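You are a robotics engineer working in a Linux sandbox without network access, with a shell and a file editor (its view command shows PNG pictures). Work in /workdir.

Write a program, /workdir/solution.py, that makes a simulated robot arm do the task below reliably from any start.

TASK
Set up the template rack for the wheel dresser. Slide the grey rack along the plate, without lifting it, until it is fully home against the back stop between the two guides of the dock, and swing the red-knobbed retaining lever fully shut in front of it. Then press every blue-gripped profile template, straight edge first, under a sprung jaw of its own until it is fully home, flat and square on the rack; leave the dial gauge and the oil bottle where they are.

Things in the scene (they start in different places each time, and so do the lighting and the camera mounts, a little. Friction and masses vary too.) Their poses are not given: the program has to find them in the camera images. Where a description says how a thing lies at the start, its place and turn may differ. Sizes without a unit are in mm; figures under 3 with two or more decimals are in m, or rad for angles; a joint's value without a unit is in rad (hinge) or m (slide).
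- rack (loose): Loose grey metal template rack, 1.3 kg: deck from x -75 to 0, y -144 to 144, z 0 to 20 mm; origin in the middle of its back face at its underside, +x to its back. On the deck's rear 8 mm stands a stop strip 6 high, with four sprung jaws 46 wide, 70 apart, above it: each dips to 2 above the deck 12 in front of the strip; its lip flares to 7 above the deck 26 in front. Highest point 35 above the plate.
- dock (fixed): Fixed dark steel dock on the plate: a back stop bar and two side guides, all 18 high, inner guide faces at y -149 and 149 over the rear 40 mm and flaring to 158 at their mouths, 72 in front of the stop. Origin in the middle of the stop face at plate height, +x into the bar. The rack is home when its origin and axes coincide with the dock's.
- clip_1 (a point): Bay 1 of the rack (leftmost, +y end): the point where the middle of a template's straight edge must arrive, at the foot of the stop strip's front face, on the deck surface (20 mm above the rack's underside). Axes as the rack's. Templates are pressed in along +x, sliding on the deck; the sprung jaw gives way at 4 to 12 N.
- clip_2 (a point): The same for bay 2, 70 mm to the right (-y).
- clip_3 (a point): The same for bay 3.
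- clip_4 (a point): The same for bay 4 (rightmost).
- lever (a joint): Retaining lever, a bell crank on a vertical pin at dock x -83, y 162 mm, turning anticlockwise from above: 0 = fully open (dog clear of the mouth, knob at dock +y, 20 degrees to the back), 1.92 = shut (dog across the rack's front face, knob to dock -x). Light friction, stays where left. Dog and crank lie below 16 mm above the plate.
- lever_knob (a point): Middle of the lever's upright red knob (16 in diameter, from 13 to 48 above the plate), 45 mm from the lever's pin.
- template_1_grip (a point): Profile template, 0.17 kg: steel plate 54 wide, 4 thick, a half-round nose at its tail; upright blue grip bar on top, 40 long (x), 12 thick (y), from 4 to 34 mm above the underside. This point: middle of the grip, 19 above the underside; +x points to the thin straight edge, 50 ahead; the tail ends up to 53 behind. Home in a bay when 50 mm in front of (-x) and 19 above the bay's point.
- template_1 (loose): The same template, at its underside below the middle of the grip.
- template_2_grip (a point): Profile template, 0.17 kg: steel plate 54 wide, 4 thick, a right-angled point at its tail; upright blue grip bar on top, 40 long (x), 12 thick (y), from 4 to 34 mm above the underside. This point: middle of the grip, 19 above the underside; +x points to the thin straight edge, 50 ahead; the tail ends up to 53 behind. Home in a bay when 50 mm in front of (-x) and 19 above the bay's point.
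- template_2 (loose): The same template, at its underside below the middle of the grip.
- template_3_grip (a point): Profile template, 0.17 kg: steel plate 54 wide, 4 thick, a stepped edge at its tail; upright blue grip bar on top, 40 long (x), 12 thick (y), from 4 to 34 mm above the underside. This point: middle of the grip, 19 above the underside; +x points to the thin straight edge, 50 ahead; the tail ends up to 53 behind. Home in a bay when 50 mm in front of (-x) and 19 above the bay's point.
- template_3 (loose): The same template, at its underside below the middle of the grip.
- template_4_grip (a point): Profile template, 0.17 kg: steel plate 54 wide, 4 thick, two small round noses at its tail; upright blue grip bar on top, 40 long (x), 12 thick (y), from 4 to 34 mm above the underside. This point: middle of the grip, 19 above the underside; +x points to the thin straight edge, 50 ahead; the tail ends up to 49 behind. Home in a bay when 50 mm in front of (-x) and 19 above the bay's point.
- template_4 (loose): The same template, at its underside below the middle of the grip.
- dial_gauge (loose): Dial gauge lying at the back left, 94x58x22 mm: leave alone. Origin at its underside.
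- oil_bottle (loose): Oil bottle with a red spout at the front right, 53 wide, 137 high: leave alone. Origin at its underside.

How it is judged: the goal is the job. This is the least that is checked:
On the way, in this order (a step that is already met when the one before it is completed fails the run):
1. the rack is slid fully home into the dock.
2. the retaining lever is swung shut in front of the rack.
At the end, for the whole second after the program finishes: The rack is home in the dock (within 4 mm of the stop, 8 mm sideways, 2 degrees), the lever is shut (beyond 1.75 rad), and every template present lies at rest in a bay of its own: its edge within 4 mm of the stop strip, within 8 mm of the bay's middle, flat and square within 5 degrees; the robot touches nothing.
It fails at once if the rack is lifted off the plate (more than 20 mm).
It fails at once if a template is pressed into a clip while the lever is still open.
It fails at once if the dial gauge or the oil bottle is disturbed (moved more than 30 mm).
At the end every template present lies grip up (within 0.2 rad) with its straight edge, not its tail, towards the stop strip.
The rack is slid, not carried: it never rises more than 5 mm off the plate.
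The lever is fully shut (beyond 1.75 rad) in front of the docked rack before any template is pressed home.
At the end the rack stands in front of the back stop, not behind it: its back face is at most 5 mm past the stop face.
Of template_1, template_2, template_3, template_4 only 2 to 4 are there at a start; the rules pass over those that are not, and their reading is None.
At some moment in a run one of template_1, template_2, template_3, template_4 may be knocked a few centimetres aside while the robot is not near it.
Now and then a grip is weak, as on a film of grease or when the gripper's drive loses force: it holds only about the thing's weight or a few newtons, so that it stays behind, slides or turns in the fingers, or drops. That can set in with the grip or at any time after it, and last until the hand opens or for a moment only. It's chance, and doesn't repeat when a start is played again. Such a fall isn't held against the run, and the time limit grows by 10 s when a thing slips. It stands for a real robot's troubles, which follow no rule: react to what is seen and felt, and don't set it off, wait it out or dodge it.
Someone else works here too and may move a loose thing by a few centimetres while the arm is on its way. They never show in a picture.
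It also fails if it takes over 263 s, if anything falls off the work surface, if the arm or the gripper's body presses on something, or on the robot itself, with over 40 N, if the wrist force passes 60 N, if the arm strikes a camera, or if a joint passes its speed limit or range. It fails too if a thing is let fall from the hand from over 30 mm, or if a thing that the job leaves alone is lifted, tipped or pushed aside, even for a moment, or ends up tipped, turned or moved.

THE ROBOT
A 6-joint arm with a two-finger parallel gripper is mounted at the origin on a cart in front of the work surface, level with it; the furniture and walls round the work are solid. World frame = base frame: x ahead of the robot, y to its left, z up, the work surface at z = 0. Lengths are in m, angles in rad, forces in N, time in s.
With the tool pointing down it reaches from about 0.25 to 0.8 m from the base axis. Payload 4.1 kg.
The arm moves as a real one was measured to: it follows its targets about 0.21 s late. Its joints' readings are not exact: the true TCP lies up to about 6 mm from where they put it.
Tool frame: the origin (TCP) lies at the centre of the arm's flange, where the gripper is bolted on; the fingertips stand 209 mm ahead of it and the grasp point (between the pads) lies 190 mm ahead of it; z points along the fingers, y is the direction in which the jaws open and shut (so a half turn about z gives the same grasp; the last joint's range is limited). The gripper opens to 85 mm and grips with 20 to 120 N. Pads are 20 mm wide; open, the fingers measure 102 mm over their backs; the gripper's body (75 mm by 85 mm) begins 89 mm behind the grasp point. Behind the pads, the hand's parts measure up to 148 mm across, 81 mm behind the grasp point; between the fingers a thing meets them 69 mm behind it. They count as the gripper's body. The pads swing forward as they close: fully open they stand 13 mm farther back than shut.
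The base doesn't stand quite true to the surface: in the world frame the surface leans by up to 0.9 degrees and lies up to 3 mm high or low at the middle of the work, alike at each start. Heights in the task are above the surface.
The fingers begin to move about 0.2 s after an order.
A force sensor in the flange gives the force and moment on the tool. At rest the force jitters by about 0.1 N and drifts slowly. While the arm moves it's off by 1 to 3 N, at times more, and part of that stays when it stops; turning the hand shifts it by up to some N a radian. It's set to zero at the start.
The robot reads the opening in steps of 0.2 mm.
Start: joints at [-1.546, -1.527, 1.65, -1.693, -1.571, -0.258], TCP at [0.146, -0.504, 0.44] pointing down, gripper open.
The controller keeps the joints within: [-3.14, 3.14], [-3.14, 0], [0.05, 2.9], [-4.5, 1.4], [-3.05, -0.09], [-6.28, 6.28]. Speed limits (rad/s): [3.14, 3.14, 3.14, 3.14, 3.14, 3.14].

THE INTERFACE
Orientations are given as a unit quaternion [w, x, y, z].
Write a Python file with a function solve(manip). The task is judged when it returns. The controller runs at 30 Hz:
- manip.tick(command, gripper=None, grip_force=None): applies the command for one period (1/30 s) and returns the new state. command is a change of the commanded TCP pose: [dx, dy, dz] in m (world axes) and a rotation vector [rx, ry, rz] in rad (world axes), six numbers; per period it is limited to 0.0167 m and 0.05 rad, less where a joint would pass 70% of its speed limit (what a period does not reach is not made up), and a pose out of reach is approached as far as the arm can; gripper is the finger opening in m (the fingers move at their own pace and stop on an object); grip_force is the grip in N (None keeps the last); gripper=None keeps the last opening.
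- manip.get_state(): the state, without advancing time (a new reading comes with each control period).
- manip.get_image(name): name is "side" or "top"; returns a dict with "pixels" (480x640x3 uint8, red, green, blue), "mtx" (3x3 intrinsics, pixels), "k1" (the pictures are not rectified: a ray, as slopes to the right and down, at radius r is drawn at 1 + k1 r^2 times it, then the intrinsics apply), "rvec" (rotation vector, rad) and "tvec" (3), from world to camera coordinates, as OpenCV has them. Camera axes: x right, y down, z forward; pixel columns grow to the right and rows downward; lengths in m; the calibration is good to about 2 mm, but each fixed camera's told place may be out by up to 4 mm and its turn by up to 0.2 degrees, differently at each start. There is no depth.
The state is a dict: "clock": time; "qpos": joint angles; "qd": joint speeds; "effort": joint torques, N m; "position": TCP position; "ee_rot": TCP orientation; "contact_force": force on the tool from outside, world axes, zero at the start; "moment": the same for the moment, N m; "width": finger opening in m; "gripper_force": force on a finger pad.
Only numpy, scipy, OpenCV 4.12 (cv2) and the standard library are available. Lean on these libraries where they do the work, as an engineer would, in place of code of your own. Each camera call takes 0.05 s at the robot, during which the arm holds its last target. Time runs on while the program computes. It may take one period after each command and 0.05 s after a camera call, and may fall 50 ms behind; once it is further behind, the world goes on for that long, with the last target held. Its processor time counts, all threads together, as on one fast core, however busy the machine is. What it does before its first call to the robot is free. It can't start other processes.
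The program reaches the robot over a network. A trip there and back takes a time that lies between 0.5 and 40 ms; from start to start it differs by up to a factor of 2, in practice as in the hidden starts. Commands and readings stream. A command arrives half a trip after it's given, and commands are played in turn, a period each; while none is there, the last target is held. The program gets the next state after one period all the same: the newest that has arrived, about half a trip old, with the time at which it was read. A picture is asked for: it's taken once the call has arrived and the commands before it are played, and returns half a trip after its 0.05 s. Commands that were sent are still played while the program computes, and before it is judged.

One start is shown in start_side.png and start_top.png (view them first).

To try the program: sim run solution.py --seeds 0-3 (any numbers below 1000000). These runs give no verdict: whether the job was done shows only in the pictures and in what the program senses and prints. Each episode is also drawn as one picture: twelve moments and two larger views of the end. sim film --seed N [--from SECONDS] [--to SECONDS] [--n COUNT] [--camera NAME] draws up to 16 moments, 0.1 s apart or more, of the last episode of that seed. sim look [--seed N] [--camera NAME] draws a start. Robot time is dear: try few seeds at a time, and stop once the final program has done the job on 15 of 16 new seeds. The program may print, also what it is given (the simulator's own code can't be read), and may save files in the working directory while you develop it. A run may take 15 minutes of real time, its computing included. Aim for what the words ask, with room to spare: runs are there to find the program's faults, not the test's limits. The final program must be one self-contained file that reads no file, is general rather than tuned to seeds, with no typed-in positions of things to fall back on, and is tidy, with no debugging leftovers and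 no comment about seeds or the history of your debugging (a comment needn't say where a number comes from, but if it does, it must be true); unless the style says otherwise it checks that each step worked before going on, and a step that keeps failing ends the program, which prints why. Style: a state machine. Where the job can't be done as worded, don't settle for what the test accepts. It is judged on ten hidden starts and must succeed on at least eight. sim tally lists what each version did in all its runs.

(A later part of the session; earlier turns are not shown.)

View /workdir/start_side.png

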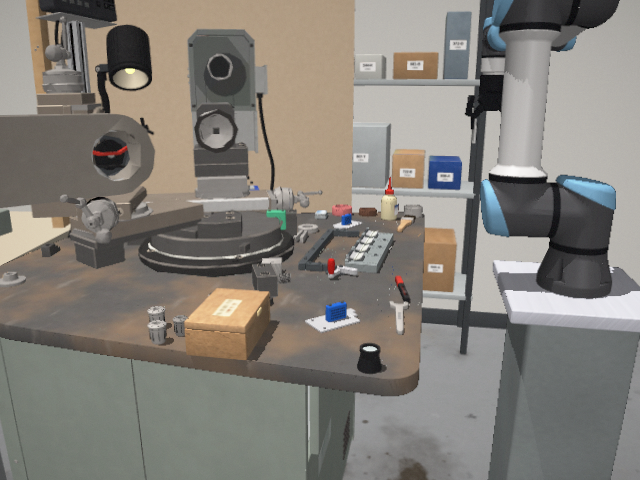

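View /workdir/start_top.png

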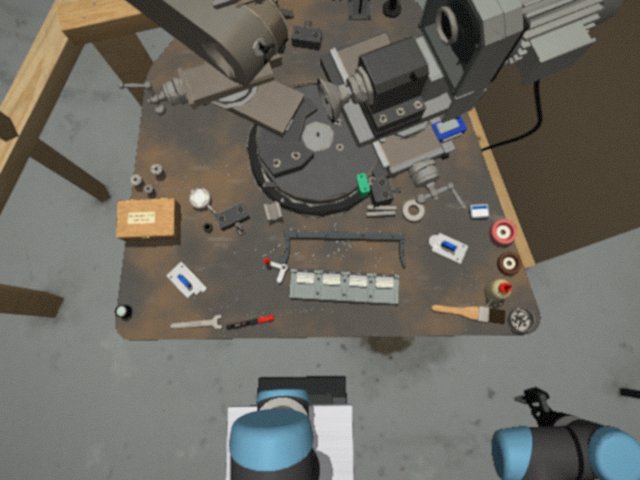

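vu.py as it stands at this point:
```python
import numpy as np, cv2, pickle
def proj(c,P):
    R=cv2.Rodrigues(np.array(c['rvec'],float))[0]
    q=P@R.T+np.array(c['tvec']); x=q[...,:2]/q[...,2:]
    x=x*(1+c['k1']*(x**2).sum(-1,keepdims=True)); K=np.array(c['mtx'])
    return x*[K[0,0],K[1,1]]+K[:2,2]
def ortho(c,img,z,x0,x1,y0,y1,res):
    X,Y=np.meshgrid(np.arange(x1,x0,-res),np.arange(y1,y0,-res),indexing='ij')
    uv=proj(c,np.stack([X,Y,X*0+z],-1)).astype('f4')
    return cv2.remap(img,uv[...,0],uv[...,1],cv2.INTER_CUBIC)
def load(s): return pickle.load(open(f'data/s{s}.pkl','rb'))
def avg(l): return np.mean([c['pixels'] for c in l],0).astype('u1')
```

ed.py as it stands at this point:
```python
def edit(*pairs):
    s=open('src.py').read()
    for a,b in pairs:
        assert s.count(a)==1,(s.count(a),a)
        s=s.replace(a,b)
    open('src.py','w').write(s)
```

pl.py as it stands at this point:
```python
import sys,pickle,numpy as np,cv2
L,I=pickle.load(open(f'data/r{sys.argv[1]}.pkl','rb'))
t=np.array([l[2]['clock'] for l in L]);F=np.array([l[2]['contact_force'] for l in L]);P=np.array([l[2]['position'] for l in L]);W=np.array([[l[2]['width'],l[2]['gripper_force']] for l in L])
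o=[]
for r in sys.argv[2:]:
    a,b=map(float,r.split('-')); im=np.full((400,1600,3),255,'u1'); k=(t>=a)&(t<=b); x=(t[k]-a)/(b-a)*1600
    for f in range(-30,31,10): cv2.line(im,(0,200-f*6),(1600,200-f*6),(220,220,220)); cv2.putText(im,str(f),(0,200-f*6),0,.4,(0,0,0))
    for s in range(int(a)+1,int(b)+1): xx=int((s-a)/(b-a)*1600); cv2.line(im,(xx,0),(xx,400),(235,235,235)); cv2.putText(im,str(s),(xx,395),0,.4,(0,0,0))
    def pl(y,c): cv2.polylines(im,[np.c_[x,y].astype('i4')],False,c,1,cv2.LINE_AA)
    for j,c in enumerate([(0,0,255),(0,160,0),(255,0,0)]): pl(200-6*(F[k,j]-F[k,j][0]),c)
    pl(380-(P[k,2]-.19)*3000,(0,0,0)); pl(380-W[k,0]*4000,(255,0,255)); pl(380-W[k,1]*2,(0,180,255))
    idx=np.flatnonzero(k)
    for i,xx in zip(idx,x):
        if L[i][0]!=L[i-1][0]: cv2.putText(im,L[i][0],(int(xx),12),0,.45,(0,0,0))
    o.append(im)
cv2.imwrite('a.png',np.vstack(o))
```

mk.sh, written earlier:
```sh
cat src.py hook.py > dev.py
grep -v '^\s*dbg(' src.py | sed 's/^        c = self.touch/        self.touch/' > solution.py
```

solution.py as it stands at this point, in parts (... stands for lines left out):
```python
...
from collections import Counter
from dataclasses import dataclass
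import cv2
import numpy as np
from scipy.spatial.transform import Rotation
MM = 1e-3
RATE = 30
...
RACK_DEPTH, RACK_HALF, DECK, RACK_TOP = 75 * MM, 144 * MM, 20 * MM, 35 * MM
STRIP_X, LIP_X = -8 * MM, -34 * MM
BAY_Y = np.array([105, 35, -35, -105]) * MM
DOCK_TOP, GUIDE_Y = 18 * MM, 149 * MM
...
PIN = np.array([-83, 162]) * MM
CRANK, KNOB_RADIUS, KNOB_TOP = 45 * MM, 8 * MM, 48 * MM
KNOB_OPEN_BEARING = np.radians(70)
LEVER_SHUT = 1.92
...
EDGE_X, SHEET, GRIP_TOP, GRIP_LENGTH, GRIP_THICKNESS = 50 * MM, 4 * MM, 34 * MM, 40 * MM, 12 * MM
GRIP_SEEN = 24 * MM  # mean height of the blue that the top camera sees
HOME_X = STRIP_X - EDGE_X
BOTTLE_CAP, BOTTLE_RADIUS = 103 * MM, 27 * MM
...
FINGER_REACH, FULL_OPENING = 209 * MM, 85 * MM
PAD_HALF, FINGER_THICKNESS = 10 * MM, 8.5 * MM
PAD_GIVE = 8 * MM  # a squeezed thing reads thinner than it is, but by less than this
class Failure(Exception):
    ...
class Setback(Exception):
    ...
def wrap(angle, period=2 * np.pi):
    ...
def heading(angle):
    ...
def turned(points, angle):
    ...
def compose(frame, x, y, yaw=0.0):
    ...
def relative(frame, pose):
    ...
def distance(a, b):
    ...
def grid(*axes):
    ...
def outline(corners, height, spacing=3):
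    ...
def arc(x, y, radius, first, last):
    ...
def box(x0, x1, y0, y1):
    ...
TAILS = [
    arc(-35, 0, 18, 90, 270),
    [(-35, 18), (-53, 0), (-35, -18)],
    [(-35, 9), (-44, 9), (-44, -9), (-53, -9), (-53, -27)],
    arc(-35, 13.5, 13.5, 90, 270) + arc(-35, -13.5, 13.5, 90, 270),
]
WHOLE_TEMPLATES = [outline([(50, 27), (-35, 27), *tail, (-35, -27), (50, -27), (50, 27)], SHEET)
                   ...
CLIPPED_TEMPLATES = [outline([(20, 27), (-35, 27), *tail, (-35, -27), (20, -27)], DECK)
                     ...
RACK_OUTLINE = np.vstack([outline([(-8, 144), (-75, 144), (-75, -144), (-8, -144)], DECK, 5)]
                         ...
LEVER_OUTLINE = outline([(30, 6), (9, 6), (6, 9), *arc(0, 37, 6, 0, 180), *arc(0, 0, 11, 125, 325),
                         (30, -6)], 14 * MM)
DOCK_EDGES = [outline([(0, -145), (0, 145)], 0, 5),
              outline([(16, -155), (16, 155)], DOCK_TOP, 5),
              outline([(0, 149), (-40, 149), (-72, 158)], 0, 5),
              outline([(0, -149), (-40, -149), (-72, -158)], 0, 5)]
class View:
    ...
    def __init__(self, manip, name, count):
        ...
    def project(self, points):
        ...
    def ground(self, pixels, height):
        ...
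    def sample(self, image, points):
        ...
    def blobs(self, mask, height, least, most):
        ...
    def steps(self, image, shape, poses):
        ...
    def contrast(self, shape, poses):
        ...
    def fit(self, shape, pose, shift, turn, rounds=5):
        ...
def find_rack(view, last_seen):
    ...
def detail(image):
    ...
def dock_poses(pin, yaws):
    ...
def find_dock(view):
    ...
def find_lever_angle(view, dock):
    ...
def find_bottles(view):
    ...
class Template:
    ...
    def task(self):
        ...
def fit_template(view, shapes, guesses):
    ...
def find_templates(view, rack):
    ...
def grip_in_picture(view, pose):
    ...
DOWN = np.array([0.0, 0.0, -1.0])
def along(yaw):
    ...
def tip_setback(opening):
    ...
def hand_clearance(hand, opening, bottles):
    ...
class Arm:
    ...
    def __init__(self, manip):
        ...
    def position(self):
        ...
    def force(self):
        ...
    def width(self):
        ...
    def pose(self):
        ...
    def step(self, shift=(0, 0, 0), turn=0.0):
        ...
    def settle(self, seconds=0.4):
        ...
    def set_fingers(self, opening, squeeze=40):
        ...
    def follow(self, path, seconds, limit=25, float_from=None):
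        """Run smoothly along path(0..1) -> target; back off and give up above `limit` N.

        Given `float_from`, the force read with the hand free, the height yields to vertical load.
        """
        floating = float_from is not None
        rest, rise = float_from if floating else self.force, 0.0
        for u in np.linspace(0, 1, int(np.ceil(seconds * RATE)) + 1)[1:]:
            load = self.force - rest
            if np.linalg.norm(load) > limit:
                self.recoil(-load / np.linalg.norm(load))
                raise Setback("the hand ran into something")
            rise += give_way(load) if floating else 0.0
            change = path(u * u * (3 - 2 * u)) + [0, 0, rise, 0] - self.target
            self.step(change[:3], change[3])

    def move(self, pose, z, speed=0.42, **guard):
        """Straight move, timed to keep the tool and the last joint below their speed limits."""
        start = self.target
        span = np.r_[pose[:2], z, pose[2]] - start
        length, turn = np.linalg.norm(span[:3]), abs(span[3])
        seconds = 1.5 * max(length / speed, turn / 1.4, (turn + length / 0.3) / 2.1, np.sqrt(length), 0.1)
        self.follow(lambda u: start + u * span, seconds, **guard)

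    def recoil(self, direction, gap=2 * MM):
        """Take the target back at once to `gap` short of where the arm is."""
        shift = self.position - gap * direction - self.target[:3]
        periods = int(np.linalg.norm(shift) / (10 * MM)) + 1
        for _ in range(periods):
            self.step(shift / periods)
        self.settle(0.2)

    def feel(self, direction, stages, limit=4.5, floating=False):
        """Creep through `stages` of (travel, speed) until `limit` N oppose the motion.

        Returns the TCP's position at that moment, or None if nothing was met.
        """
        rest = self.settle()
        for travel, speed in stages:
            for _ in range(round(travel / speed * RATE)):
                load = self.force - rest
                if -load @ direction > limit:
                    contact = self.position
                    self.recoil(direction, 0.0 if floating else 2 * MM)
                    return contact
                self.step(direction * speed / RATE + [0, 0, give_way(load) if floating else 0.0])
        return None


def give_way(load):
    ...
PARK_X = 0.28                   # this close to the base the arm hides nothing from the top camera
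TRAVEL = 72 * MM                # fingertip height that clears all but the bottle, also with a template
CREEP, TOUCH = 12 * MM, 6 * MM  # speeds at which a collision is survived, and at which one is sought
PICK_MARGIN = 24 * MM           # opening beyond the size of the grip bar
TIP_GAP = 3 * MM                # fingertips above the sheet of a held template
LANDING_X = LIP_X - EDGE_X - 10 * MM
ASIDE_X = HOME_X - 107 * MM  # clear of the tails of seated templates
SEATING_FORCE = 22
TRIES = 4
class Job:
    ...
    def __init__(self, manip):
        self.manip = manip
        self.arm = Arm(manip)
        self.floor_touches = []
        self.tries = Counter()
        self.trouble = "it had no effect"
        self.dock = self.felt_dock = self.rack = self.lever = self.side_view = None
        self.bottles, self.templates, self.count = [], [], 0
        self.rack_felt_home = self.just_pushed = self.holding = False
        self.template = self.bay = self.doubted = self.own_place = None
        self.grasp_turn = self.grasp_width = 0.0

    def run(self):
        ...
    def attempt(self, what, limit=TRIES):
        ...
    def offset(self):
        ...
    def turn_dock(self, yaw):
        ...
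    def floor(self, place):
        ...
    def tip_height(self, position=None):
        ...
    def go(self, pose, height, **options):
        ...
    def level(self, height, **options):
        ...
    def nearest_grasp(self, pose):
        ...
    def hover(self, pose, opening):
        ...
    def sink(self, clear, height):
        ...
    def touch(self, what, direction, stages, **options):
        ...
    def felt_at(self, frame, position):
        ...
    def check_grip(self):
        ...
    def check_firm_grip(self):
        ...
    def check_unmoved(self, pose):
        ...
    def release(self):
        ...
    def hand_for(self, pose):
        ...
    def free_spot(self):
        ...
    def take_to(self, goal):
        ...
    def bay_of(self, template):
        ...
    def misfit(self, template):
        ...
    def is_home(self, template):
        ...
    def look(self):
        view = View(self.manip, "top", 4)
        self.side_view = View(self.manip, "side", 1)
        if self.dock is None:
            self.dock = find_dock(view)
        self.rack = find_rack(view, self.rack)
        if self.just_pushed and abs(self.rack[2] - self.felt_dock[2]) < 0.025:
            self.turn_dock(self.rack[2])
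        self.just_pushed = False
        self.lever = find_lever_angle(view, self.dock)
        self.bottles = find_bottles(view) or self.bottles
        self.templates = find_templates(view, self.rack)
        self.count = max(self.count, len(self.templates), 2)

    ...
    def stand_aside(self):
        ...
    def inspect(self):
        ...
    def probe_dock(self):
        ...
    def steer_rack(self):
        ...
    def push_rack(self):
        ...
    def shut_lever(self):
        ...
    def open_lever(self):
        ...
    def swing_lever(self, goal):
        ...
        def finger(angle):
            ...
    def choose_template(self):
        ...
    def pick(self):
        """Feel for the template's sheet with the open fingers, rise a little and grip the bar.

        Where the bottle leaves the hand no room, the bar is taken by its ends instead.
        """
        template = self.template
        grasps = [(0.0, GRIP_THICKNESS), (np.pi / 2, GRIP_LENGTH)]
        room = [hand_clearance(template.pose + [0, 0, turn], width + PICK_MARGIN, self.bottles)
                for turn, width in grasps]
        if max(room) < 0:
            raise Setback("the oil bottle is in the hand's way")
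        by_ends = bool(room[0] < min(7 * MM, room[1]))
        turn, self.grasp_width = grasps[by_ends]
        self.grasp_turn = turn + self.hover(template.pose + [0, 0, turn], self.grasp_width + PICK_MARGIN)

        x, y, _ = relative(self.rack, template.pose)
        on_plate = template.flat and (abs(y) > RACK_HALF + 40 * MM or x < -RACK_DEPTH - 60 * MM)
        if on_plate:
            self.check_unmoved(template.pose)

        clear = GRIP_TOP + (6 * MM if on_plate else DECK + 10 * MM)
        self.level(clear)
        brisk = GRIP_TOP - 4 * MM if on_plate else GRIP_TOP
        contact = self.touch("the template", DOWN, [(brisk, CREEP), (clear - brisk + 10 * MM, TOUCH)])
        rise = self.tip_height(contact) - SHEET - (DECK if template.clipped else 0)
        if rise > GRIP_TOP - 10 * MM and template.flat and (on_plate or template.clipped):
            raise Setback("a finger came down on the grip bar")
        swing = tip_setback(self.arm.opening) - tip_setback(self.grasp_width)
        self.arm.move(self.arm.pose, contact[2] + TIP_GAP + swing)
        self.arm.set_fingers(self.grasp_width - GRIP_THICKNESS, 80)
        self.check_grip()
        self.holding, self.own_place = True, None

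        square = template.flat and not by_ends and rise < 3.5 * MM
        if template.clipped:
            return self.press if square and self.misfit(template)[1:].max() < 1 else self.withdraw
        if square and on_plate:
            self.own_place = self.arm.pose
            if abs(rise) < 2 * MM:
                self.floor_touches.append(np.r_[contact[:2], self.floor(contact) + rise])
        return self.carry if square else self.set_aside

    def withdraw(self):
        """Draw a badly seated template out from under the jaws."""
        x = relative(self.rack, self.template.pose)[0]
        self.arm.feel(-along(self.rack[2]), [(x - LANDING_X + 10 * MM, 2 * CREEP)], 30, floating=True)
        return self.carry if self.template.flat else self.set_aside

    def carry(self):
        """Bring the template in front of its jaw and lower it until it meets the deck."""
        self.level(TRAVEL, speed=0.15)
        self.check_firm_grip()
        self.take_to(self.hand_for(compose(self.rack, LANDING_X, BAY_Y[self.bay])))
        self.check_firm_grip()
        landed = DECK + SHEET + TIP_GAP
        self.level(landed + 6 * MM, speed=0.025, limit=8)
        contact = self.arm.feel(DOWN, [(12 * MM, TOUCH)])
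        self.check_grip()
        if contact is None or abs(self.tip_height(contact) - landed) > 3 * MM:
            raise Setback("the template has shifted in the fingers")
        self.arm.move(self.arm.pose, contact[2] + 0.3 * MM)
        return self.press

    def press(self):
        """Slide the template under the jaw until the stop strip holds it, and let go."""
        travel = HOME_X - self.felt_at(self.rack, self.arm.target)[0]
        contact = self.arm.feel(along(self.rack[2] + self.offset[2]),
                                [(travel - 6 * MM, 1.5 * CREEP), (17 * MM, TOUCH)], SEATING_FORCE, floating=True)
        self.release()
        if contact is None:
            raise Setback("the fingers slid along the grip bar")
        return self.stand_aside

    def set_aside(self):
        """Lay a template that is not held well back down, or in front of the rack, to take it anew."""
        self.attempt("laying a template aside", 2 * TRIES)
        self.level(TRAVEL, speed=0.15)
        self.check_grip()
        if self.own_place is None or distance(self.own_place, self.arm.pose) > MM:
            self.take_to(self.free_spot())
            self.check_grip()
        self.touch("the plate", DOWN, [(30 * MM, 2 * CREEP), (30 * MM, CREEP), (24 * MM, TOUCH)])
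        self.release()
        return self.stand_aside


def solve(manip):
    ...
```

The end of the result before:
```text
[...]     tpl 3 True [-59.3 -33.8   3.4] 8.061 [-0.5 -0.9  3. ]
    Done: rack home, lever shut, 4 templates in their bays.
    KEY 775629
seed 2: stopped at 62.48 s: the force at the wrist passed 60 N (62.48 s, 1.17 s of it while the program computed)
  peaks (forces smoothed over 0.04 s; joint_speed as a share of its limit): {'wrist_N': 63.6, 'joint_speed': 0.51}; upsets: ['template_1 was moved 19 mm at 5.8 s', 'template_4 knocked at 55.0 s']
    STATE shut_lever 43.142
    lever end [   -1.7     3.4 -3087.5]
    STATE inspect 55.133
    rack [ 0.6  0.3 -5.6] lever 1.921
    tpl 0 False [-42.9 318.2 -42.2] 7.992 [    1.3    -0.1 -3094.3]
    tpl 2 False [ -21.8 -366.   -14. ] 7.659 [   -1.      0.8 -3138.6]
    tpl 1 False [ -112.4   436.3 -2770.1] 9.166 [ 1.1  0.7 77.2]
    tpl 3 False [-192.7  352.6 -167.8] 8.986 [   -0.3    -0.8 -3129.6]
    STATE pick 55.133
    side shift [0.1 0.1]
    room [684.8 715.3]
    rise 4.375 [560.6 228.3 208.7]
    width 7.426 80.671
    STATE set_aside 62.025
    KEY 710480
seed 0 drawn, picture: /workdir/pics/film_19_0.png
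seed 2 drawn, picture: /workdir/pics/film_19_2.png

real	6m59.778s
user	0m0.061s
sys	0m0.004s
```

```bash
cd /workdir; python3 - <<'E'
from vu import *
np.set_printoptions(suppress=True,precision=1,linewidth=200)
L,I=pickle.load(open('data/r710480.pkl','rb'))
for l in L[-56:]: s=l[2]; print(l[0],round(s['clock'],2),np.array(l[1][:3])*1e3,s['position']*1e3,s['contact_force'],s['moment'],round(s['width']*1e3,1))
o=[]
for j in (0,-1):
    t=[i[2] for i in I if i[0]=='top'][j]; s=[i[2] for i in I if i[0]=='side'][j]
    a=ortho(t,cv2.imdecode(t['pixels'],1),.0,.48,.68,.12,.36,.0004)[:500,:600]
    u,v=proj(s,np.array([.58,.23,.01])).astype(int)
    o.append(np.hstack([a,cv2.resize(cv2.imdecode(s['pixels'],1)[v-25:v+25,u-50:u+50],None,fx=10,fy=10,interpolation=cv2.INTER_CUBIC)]))
cv2.imwrite('b.png',np.vstack(o)[...,::-1])
E
```

View /workdir/b.png

```text
pick 60.59 [ 0.   0.  -0.2] [560.6 228.3 210.8] [-2.3 -0.6  0.2] [-0.  0.  0.] 36.0
pick 60.62 [ 0.   0.  -0.2] [560.6 228.3 210.5] [-2.3 -0.3  0.3] [-0. -0.  0.] 36.0
pick 60.66 [ 0.   0.  -0.2] [560.6 228.3 210.2] [-2.6 -0.4  0.2] [-0.  0.  0.] 36.0
pick 60.69 [ 0.   0.  -0.2] [560.6 228.3 210. ] [-2.5 -0.2  0.1] [-0. -0.  0.] 36.0
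pick 60.73 [ 0.   0.  -0.2] [560.6 228.3 209.8] [-2.3 -0.3  0.1] [-0. -0.  0.] 36.0
pick 60.76 [ 0.   0.  -0.2] [560.6 228.3 209.5] [-2.2 -0.7  0.3] [-0. -0.  0.] 36.0
pick 60.79 [ 0.   0.  -0.2] [560.6 228.3 209.3] [-2.4 -0.6  1. ] [-0.   0.1  0. ] 36.0
pick 60.83 [ 0.   0.  -0.2] [560.6 228.3 209.1] [-3.1 -0.4  2.4] [-0.1  0.3  0. ] 36.0
pick 60.86 [ 0.   0.  -0.2] [560.6 228.3 209. ] [-3.8 -0.7  3. ] [-0.1  0.4  0. ] 36.0
pick 60.89 [ 0.   0.  -0.2] [560.6 228.3 208.8] [-4.1 -0.7  4.3] [-0.2  0.6  0. ] 36.0
pick 60.92 [ 0.   0.  -0.2] [560.6 228.3 208.7] [-4.9 -1.1  5.4] [-0.2  0.8  0. ] 36.0
pick 60.96 [-0.   0.   3.6] [560.6 228.3 208.5] [-5.7 -0.9  6.1] [-0.3  0.9 -0. ] 36.0
pick 60.99 [0. 0. 0.] [560.6 228.3 208.3] [-6.2 -0.8  7.2] [-0.3  1.1 -0. ] 36.0
pick 61.02 [0. 0. 0.] [560.6 228.3 208.2] [-6.2 -1.1  7.1] [-0.3  1.1 -0. ] 36.0
pick 61.06 [0. 0. 0.] [560.6 228.3 208.4] [-5.1 -1.2  4.3] [-0.2  0.8 -0. ] 36.0
pick 61.09 [0. 0. 0.] [560.6 228.3 208.7] [-4.1 -1.   2.1] [-0.1  0.4  0. ] 36.0
pick 61.12 [0. 0. 0.] [560.6 228.3 209.1] [-2.7 -1.   0.2] [-0.   0.1  0. ] 36.0
pick 61.16 [0. 0. 0.] [560.6 228.3 209.4] [-2.2 -0.9 -0.2] [-0. -0.  0.] 36.0
pick 61.19 [0.  0.  0.2] [560.6 228.3 209.7] [-2.5 -0.8  0.4] [-0. -0.  0.] 36.0
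pick 61.23 [0.  0.  0.6] [560.6 228.3 209.9] [-2.3 -0.3  0.2] [-0.  0.  0.] 36.0
pick 61.26 [0.  0.  0.7] [560.6 228.3 210.1] [-1.9 -0.2 -0.2] [-0. -0.  0.] 36.0
pick 61.29 [0.  0.  0.6] [560.6 228.3 210.3] [-1.9 -0.3 -0.3] [-0. -0.  0.] 36.0
pick 61.33 [0.  0.  0.2] [560.6 228.3 210.5] [-1.9 -0.6  0. ] [-0. -0.  0.] 36.0
pick 61.36 [0. 0. 0.] [560.6 228.3 210.8] [-2.4 -0.4 -0.4] [-0. -0.  0.] 36.0
pick 61.39 [0. 0. 0.] [560.6 228.3 211.1] [-2.6 -0.4 -0.3] [-0. -0.  0.] 36.0
pick 61.42 [0. 0. 0.] [560.6 228.3 211.5] [-2.5 -0.8  0.2] [-0. -0.  0.] 36.0
pick 61.46 [0. 0. 0.] [560.6 228.3 211.8] [-2.2 -0.9  0. ] [-0. -0.  0.] 36.0
pick 61.49 [0. 0. 0.] [560.6 228.3 212.1] [-2.1 -1.  -0.4] [-0. -0.  0.] 36.0
pick 61.52 [0. 0. 0.] [560.6 228.3 212.3] [-2.5 -0.9 -0. ] [-0. -0.  0.] 36.0
pick 61.56 [0. 0. 0.] [560.6 228.3 212.5] [-2.8 -0.6 -0. ] [-0. -0.  0.] 36.0
pick 61.59 [0. 0. 0.] [560.6 228.3 212.6] [-2.6 -0.8 -0.4] [-0. -0.  0.] 32.4
pick 61.62 [0. 0. 0.] [560.6 228.3 212.7] [-2.5 -0.8 -0.2] [-0. -0.  0.] 27.6
pick 61.66 [0. 0. 0.] [560.6 228.3 212.8] [-2.6 -0.8 -0.4] [-0. -0.  0.] 22.6
pick 61.69 [0. 0. 0.] [560.6 228.3 212.8] [-2.5 -0.8 -0.3] [-0. -0.  0.] 17.5
pick 61.73 [0. 0. 0.] [560.6 228.1 212.8] [-10.  -20.2   6.5] [-6.   2.2  0.1] 12.8
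pick 61.76 [0. 0. 0.] [560.6 227.6 212.8] [-13.5 -11.5  12.2] [-3.7  2.7  0.5] 8.5
pick 61.79 [0. 0. 0.] [560.5 227.6 213. ] [-11.2 -12.1   9.2] [-3.8  2.3  0.5] 7.4
pick 61.83 [0. 0. 0.] [560.5 227.6 213. ] [-10.7 -11.9   8.8] [-3.7  2.2  0.5] 7.4
pick 61.86 [0. 0. 0.] [560.6 227.6 213. ] [-10.8 -11.5   8.4] [-3.7  2.2  0.5] 7.4
pick 61.89 [0. 0. 0.] [560.6 227.6 213. ] [-10.4 -11.4   8.5] [-3.6  2.1  0.5] 7.4
pick 61.92 [0. 0. 0.] [560.6 227.6 213. ] [-10.6 -11.7   8.3] [-3.6  2.1  0.5] 7.4
pick 61.96 [0. 0. 0.] [560.6 227.6 213. ] [-10.5 -11.7   8.4] [-3.6  2.1  0.5] 7.4
pick 61.99 [0. 0. 0.] [560.6 227.6 213. ] [-10.5 -11.7   8.4] [-3.6  2.1  0.5] 7.4
pick 62.02 [0. 0. 0.] [560.6 227.6 213. ] [-10.3 -11.7   8.4] [-3.6  2.1  0.5] 7.4
set_aside 62.06 [0.  0.  0.5] [560.6 227.6 213. ] [-10.5 -11.7   8.4] [-3.6  2.1  0.5] 7.4
set_aside 62.09 [0.  0.  1.4] [560.6 227.6 213.1] [-10.7 -11.6   8.3] [-3.6  2.1  0.5] 7.4
set_aside 62.12 [0.  0.  2.2] [560.6 227.6 213.1] [-10.2 -11.7   7.9] [-3.6  2.   0.5] 7.4
set_aside 62.16 [0.  0.  2.9] [560.6 227.6 213.1] [ -8.4 -11.6   5.6] [-3.5  1.6  0.5] 7.4
set_aside 62.19 [0.  0.  3.4] [560.6 227.6 213.2] [ -4.3 -10.9  -0.8] [-3.4  0.5  0.5] 7.4
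set_aside 62.23 [0.  0.  3.9] [560.6 227.6 213.6] [  4.3  -9.3 -13.6] [-2.9 -1.8  0.5] 7.4
set_aside 62.26 [ 0.6 -0.3 -7.6] [560.8 227.5 214.1] [ 16.7  -7.3 -31.7] [-2.3 -5.1  0.5] 7.3
set_aside 62.29 [ 0.6 -0.3 -7.6] [561.  227.4 214.9] [ 29.   -5.1 -45.7] [-1.5 -7.8  0.4] 7.3
set_aside 62.33 [0. 0. 0.] [560.5 227.4 215.7] [-12.7 -10.  -14.9] [-2.9  4.   0.1] 7.3
set_aside 62.36 [0. 0. 0.] [559.8 227.6 216.3] [-28.2  -4.5   3.6] [-1.4  8.3 -0.3] 7.3
set_aside 62.39 [0. 0. 0.] [559.6 227.9 216.4] [-33.5  -6.4   5.8] [-1.8  9.8 -0.4] 7.3
set_aside 62.42 [0. 0. 0.] [559.5 228.  215.6] [-48.8  -6.7  22.1] [-1.7 13.9 -0.4] 7.3
```

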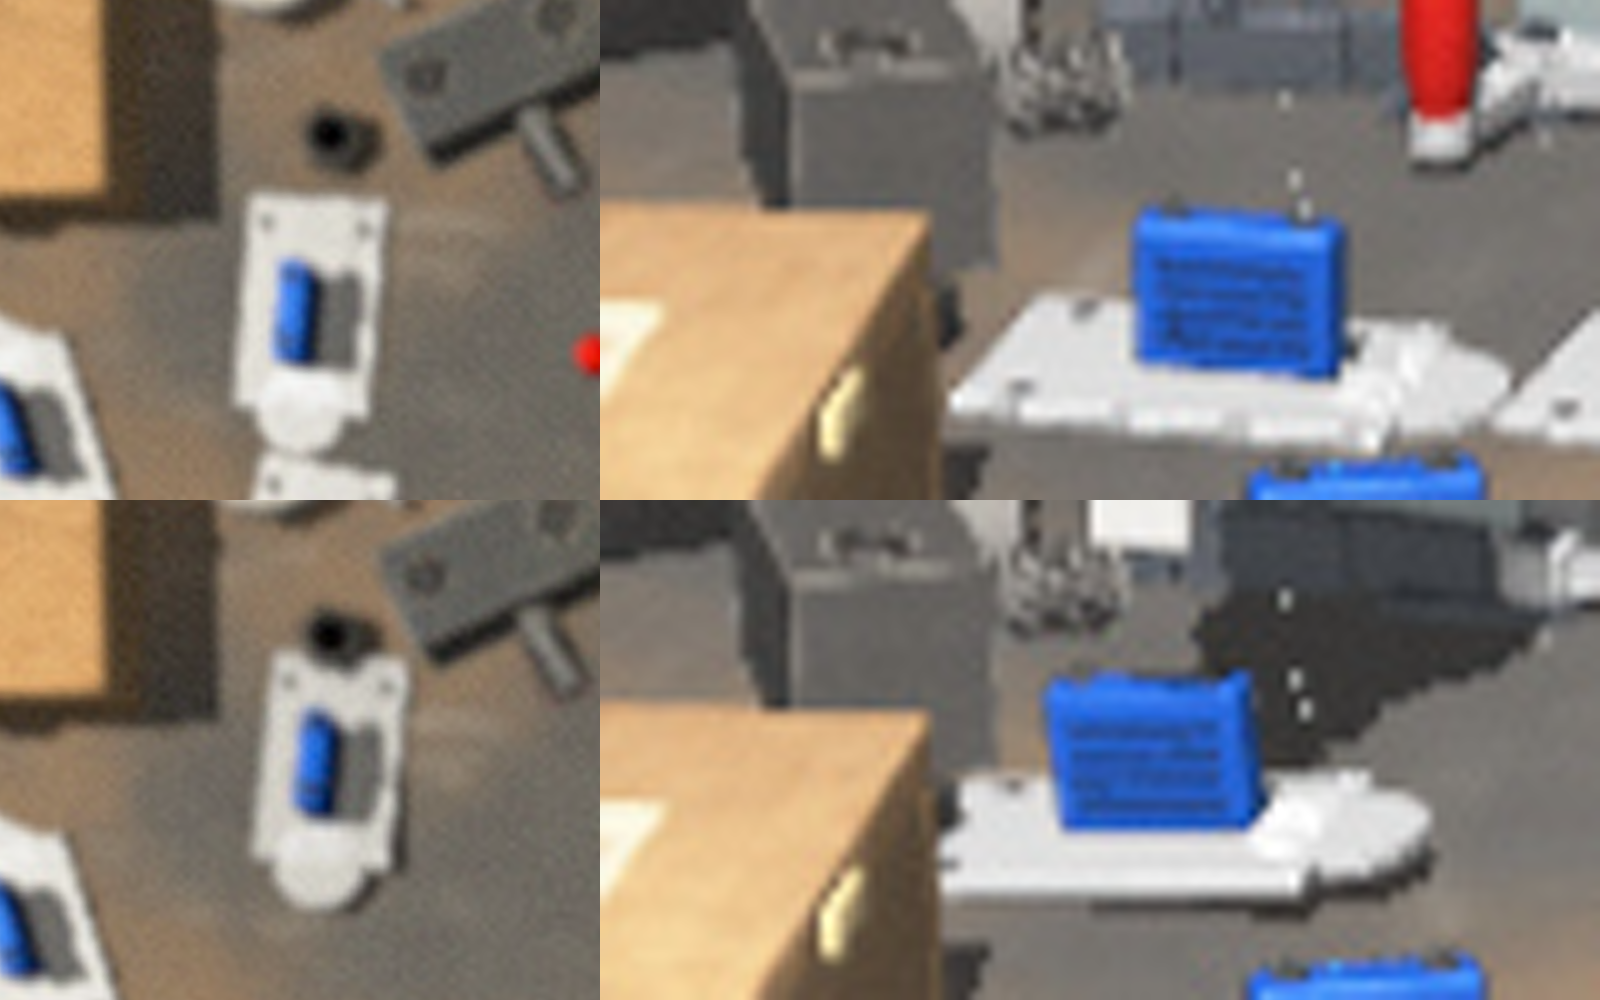

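```bash
cd /workdir; python3 - <<'E'
from ed import edit
edit(("self.recoil(-load / np.linalg.norm(load))","self.recoil()"),
('''    def recoil(self, direction, gap=2 * MM):
        """Take the target back at once to `gap` short of where the arm is."""
        shift = self.position - gap * direction - self.target[:3]''','''    def recoil(self, retreat=0.0):
        """Take the target back at once to where the arm is, and on by the vector `retreat`."""
        shift = self.position + retreat - self.target[:3]'''),
("self.recoil(direction, 0.0 if floating else 2 * MM)","self.recoil(-gap * direction)"),
("limit=4.5, floating=False):","limit=4.5, floating=False, gap=2 * MM, rest=None):"),
('''        Returns the TCP's position at that moment, or None if nothing was met.
        """
        rest = self.settle()''','''        Backs off by `gap` and returns the TCP's position at the contact, or None if nothing was met.
        Forces count from `rest`, or else from what is read at the start.
        """
        if rest is None:
            rest = self.settle()'''),
("30, floating=True)","30, floating=True, gap=0)"),
('''self.offset[2]),
                                [(travel - 6 * MM, 1.5 * CREEP), (17 * MM, TOUCH)], SEATING_FORCE, floating=True)''','''self.offset[2]),
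                                [(travel - 6 * MM, 1.5 * CREEP), (17 * MM, TOUCH)],
                                SEATING_FORCE, floating=True, gap=0)'''),
('''        self.arm.set_fingers(self.grasp_width - GRIP''','''        self.free_force = self.arm.settle(0.1)
        self.arm.set_fingers(self.grasp_width - GRIP'''),
('''        square = template.flat and not by_ends and rise < 3.5 * MM
        if template.clipped:
            return self.press if square and''','''        self.held_square = template.flat and not by_ends and rise < 3.5 * MM
        if template.clipped:
            return self.press if self.held_square and'''),
("if square and on_plate","if self.held_square and on_plate"),
('''        return self.carry if square else self.set_aside
''','''        return self.break_away
'''),
('''        return self.carry if self.template.flat else self.set_aside
''','''        return self.break_away

    def break_away(self):
        """Lift the first millimetres by feel; slide a template that is caught towards bare plate."""
        bare = self.first_seen[self.template.kind]
        if distance(bare, self.template.pose) < 5 * MM:
            bare = compose(self.dock, ASIDE_X, 0)
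        way_out = np.r_[bare[:2] - self.template.pose[:2], 0] / distance(bare, self.template.pose)
        for _ in range(TRIES):
            if self.arm.feel(-DOWN, [(3 * MM, TOUCH), (6 * MM, CREEP)], 8, gap=0, rest=self.free_force) is None:
                return self.carry if self.held_square else self.set_aside
            self.held_square, self.own_place = False, None
            dbg('caught', self.arm.state['clock'])
            self.arm.feel(way_out, [(10 * MM, CREEP)], 22, floating=True, gap=0, rest=self.free_force)
        self.release()
        raise Setback("the template is caught on something")
'''),
("self.just_pushed = self.holding = False","self.just_pushed = self.holding = self.held_square = False"),
("self.doubted = self.own_place = None","self.doubted = self.own_place = self.free_force = None"),
("self.bottles, self.templates, self.count = [], [], 0","self.bottles, self.templates, self.first_seen, self.count = [], [], {}, 0"),
("        self.count = max(","        self.first_seen = {t.kind: t.pose for t in self.templates} | self.first_seen\n        self.count = max("),
('''        self.level(TRAVEL, speed=0.15)
        self.check_firm_grip()
''','''        self.check_firm_grip()
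        self.level(TRAVEL, speed=0.15)
        self.check_firm_grip()
'''),
('''        self.level(TRAVEL, speed=0.15)
        self.check_grip()
        if self.own_place is None or distance(self.own_place, self.arm.pose) > MM:
            self.take_to(self.free_spot())
            self.check_grip()
        self.touch("the plate", DOWN, [(30 * MM, 2 * CREEP), (30 * MM, CREEP), (24 * MM, TOUCH)])
''','''        if self.own_place is None or distance(self.own_place, self.arm.pose) > MM:
            self.level(TRAVEL, speed=0.15)
            self.check_grip()
            self.take_to(self.free_spot())
            self.check_grip()
        marks = np.minimum(self.tip_height(), [np.inf, 42 * MM, 12 * MM, -12 * MM])
        self.touch("the plate", DOWN, zip(-np.diff(marks), (2 * CREEP, CREEP, TOUCH)))
'''),
)
E
sh mk.sh; cat dev.py - > inj.py <<'E'
PLAN={710480:{('carry',2):(1.5,.0135,.5),('carry',4):(1.6,.0135,.5)}}
E
time sim run inj.py --seeds 2 > r.log;  awk '/^seed/{p=0} /STATE shut_lever/{p=1} p||/^seed|peaks/' r.log; python3 pl.py 710480 58-76
```

View /workdir/a.png

```text
seed 2: ran (205.34 s, 2.83 s of it while the program computed)
  peaks (forces smoothed over 0.04 s; joint_speed as a share of its limit): {'wrist_N': 36.31, 'joint_speed': 0.54}; upsets: ['template_1 was moved 19 mm at 5.7 s', 'template_4 knocked at 54.8 s']
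    STATE shut_lever 43.017
    lever end [   -1.7     3.  -3087.5]
    STATE inspect 55.008
    rack [ 0.3  0.3 -7.1] lever 1.92
    tpl 0 False [-42.6 318.  -38.7] 7.982 [    1.1     0.1 -3092.9]
    tpl 2 False [ -21.8 -366.2  -14.2] 7.667 [   -1.      0.8 -3138.6]
    tpl 1 False [ -112.5   436.1 -2771.2] 9.16 [ 0.9  0.8 72. ]
    tpl 3 False [-192.7  352.6 -164.1] 9.003 [   -0.4    -0.6 -3117.6]
    STATE pick 55.008
    side shift [0.1 0.1]
    room [687.6 718. ]
    rise 4.377 [560.5 228.1 208.7]
    width 10.744 22.004
    STATE break_away 62.108
    STATE set_aside 63.108
    STATE inspect 71.808
    rack [ 0.4  0.2 -8.7] lever 1.92
    tpl 2 False [ -21.3 -366.   -12.6] 7.627 [   -1.      0.8 -3138.6]
    tpl 1 False [ -113.3   436.  -2767.3] 9.11 [ 0.8  0.5 86.9]
    tpl 0 False [ -165.2     5.6 -1543.7] 8.002 [   0.8   -0.9 3138.6]
    tpl 3 False [-193.5  352.4 -165.5] 8.947 [   -0.3    -0.6 -3114.6]
    STATE pick 71.808
    side shift [-0.2 -0. ]
    room [404.2 359.4]
    rise 1.024 [419.2 -76.1 208.3]
    width 7.426 80.977
    STATE break_away 78.733
    STATE carry 79.733
    landed 0.133
    STATE press 86.333
    pressed 1.452
    STATE inspect 92.233
    rack [ 0.5  0.3 -8.1] lever 1.92
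    tpl 2 False [ -21.7 -366.1  -13.2] 7.652 [   -1.      0.8 -3138.6]
    tpl 0 True [-59.1  34.8  29.9] 7.4 [ -0.5  -0.8 -20.9]
    tpl 1 False [ -113.    436.1 -2769.3] 9.117 [ 1.1  0.7 77.2]
    tpl 3 False [-193.3  352.5 -164.4] 8.982 [   -0.1    -1.  -3108.6]
    STATE pick 92.233
    side shift [0. 0.]
    room [56.8 41.7]
    rise 0.165 [ 539.6 -456.   211.1]
    width 11.85 3.213
    STATE break_away 100.767
    STATE carry 101.767
    102 s, carry: the grip has gone weak
    STATE set_aside 101.767
    STATE inspect 106.8
    rack [ 0.5  0.3 -8.1] lever 1.92
    tpl 2 False [ -21.5 -369.2    2. ] 7.65 [  -1.3    0.3 3081.6]
    tpl 0 True [-59.   34.7  27.5] 7.447 [ -0.5  -0.6 -13.5]
    tpl 1 False [ -113.1   436.  -2772.4] 9.122 [ 1.   0.6 80.3]
    tpl 3 False [-193.1  352.4 -165.4] 8.973 [   -0.6    -0.7 -3108.6]
    STATE pick 106.8
    side shift [-0.   0.4]
    room [56.6 38.4]
    rise -0.034 [ 539.6 -459.1  211.1]
    width 7.426 81.264
    STATE break_away 114.725
    STATE carry 115.725
    landed 0.211
    STATE press 121.658
    pressed -0.154
    STATE inspect 127.258
    rack [ 0.6  0.3 -7.1] lever 1.92
    tpl 0 True [-59.2  34.8  29.3] 7.427 [ -0.   -0.7 -11.3]
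    tpl 2 True [ -57.8 -107.3   31.9] 6.395 [ -0.3  -0.3 -26.3]
    tpl 1 False [ -112.9   436.  -2768.8] 9.14 [ 0.8  0.7 75.7]
    tpl 3 False [-193.1  352.5 -165.7] 8.983 [   -0.3    -0.8 -3118.3]
    STATE pick 127.258
    side shift [-0.1  0.1]
    room [718.8 739.6]
    rise 0.454 [412.8 271.8 205.5]
    width 7.426 80.864
    STATE break_away 135.442
    STATE carry 136.442
    INJECT ('carry', 4) 138.075
    138 s, carry: the grip has gone weak
    STATE set_aside 138.442
    141 s, set_aside: the grip bar is not between the pads
    STATE inspect 141.642
    rack [ 0.3  0.4 -8.9] lever 1.92
    tpl 0 True [-58.5  34.8  32.8] 6.634 [-1.2 -0.9 -5.9]
    tpl 2 True [ -57.2 -107.7   31. ] 6.424 [ -0.6  -0.2 -18.7]
    tpl 1 False [ -113.1   435.9 -2768.5] 9.127 [ 1.1  0.7 77.2]
    tpl 3 False [-119.4  -20.5   64.2] 6.122 [  -3.4   -3.4 3128.1]
    STATE pick 141.642
    room [345.5 376.4]
    rise 11.719 [ 463.2 -104.7  220.1]
    width 7.268 80.555
    STATE break_away 151.083
    STATE set_aside 152.083
    STATE inspect 159.917
    rack [ 0.6  0.3 -7.7] lever 1.92
    tpl 0 True [-59.3  34.8  21.7] 7.325 [ -0.2  -0.5 -10.5]
    tpl 2 True [ -57.8 -107.7   29.8] 6.427 [ -0.4  -0.  -18.7]
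    tpl 1 False [ -113.2   436.  -2768.2] 9.117 [ 0.8  0.7 75.7]
    tpl 3 False [-167.5   -4.5 1593.5] 8.024 [-0.7 -0.4  0. ]
    STATE pick 159.917
    side shift [-0.2  0. ]
    room [394.2 349.6]
    rise -0.165 [416.6 -86.  208.5]
    width 7.426 81.017
    STATE break_away 167.017
    STATE carry 168.017
    landed 0.437
    STATE press 174.65
    pressed -0.342
    STATE inspect 180.25
    rack [ 0.8  0.5 -4. ] lever 1.92
    tpl 0 True [-59.3  34.9  19.1] 7.359 [ -0.5  -0.5 -15. ]
    tpl 3 True [-59.7 -35.2  23. ] 7.342 [  1.1  -1.2 -18.7]
    tpl 2 True [ -58.2 -107.4   26.1] 6.402 [ -0.6  -0.2 -18.7]
    tpl 1 False [ -111.5   436.4 -2773.4] 9.142 [ 1.1  0.7 77.2]
    STATE pick 180.25
    side shift [0.  0.1]
    room [799.  812.7]
    rise 0.228 [498.2 350.4 204.1]
    width 7.426 81.136
    STATE break_away 188.617
    STATE carry 189.617
    landed -0.244
    STATE press 197.617
    pressed -0.44
    STATE inspect 203.217
    rack [ 0.9  0.5 -9.7] lever 1.92
    tpl 1 True [-60.2 104.8  -9.4] 6.802 [ 0.3 -0.9 -5.2]
    tpl 0 True [-59.7  34.6  24.8] 7.381 [ -0.4  -0.5 -15. ]
    tpl 3 True [-59.5 -35.6  27.6] 7.333 [  0.8  -1.2 -30.7]
    tpl 2 True [ -57.8 -107.8   31.5] 6.42 [ -0.3  -0.2 -23.3]
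    Done: rack home, lever shut, 4 templates in their bays.
    KEY 710480
seed 2 drawn, picture: /workdir/pics/film_20_2.png

real	6m35.221s
user	0m0.042s
sys	0m0.013s
```

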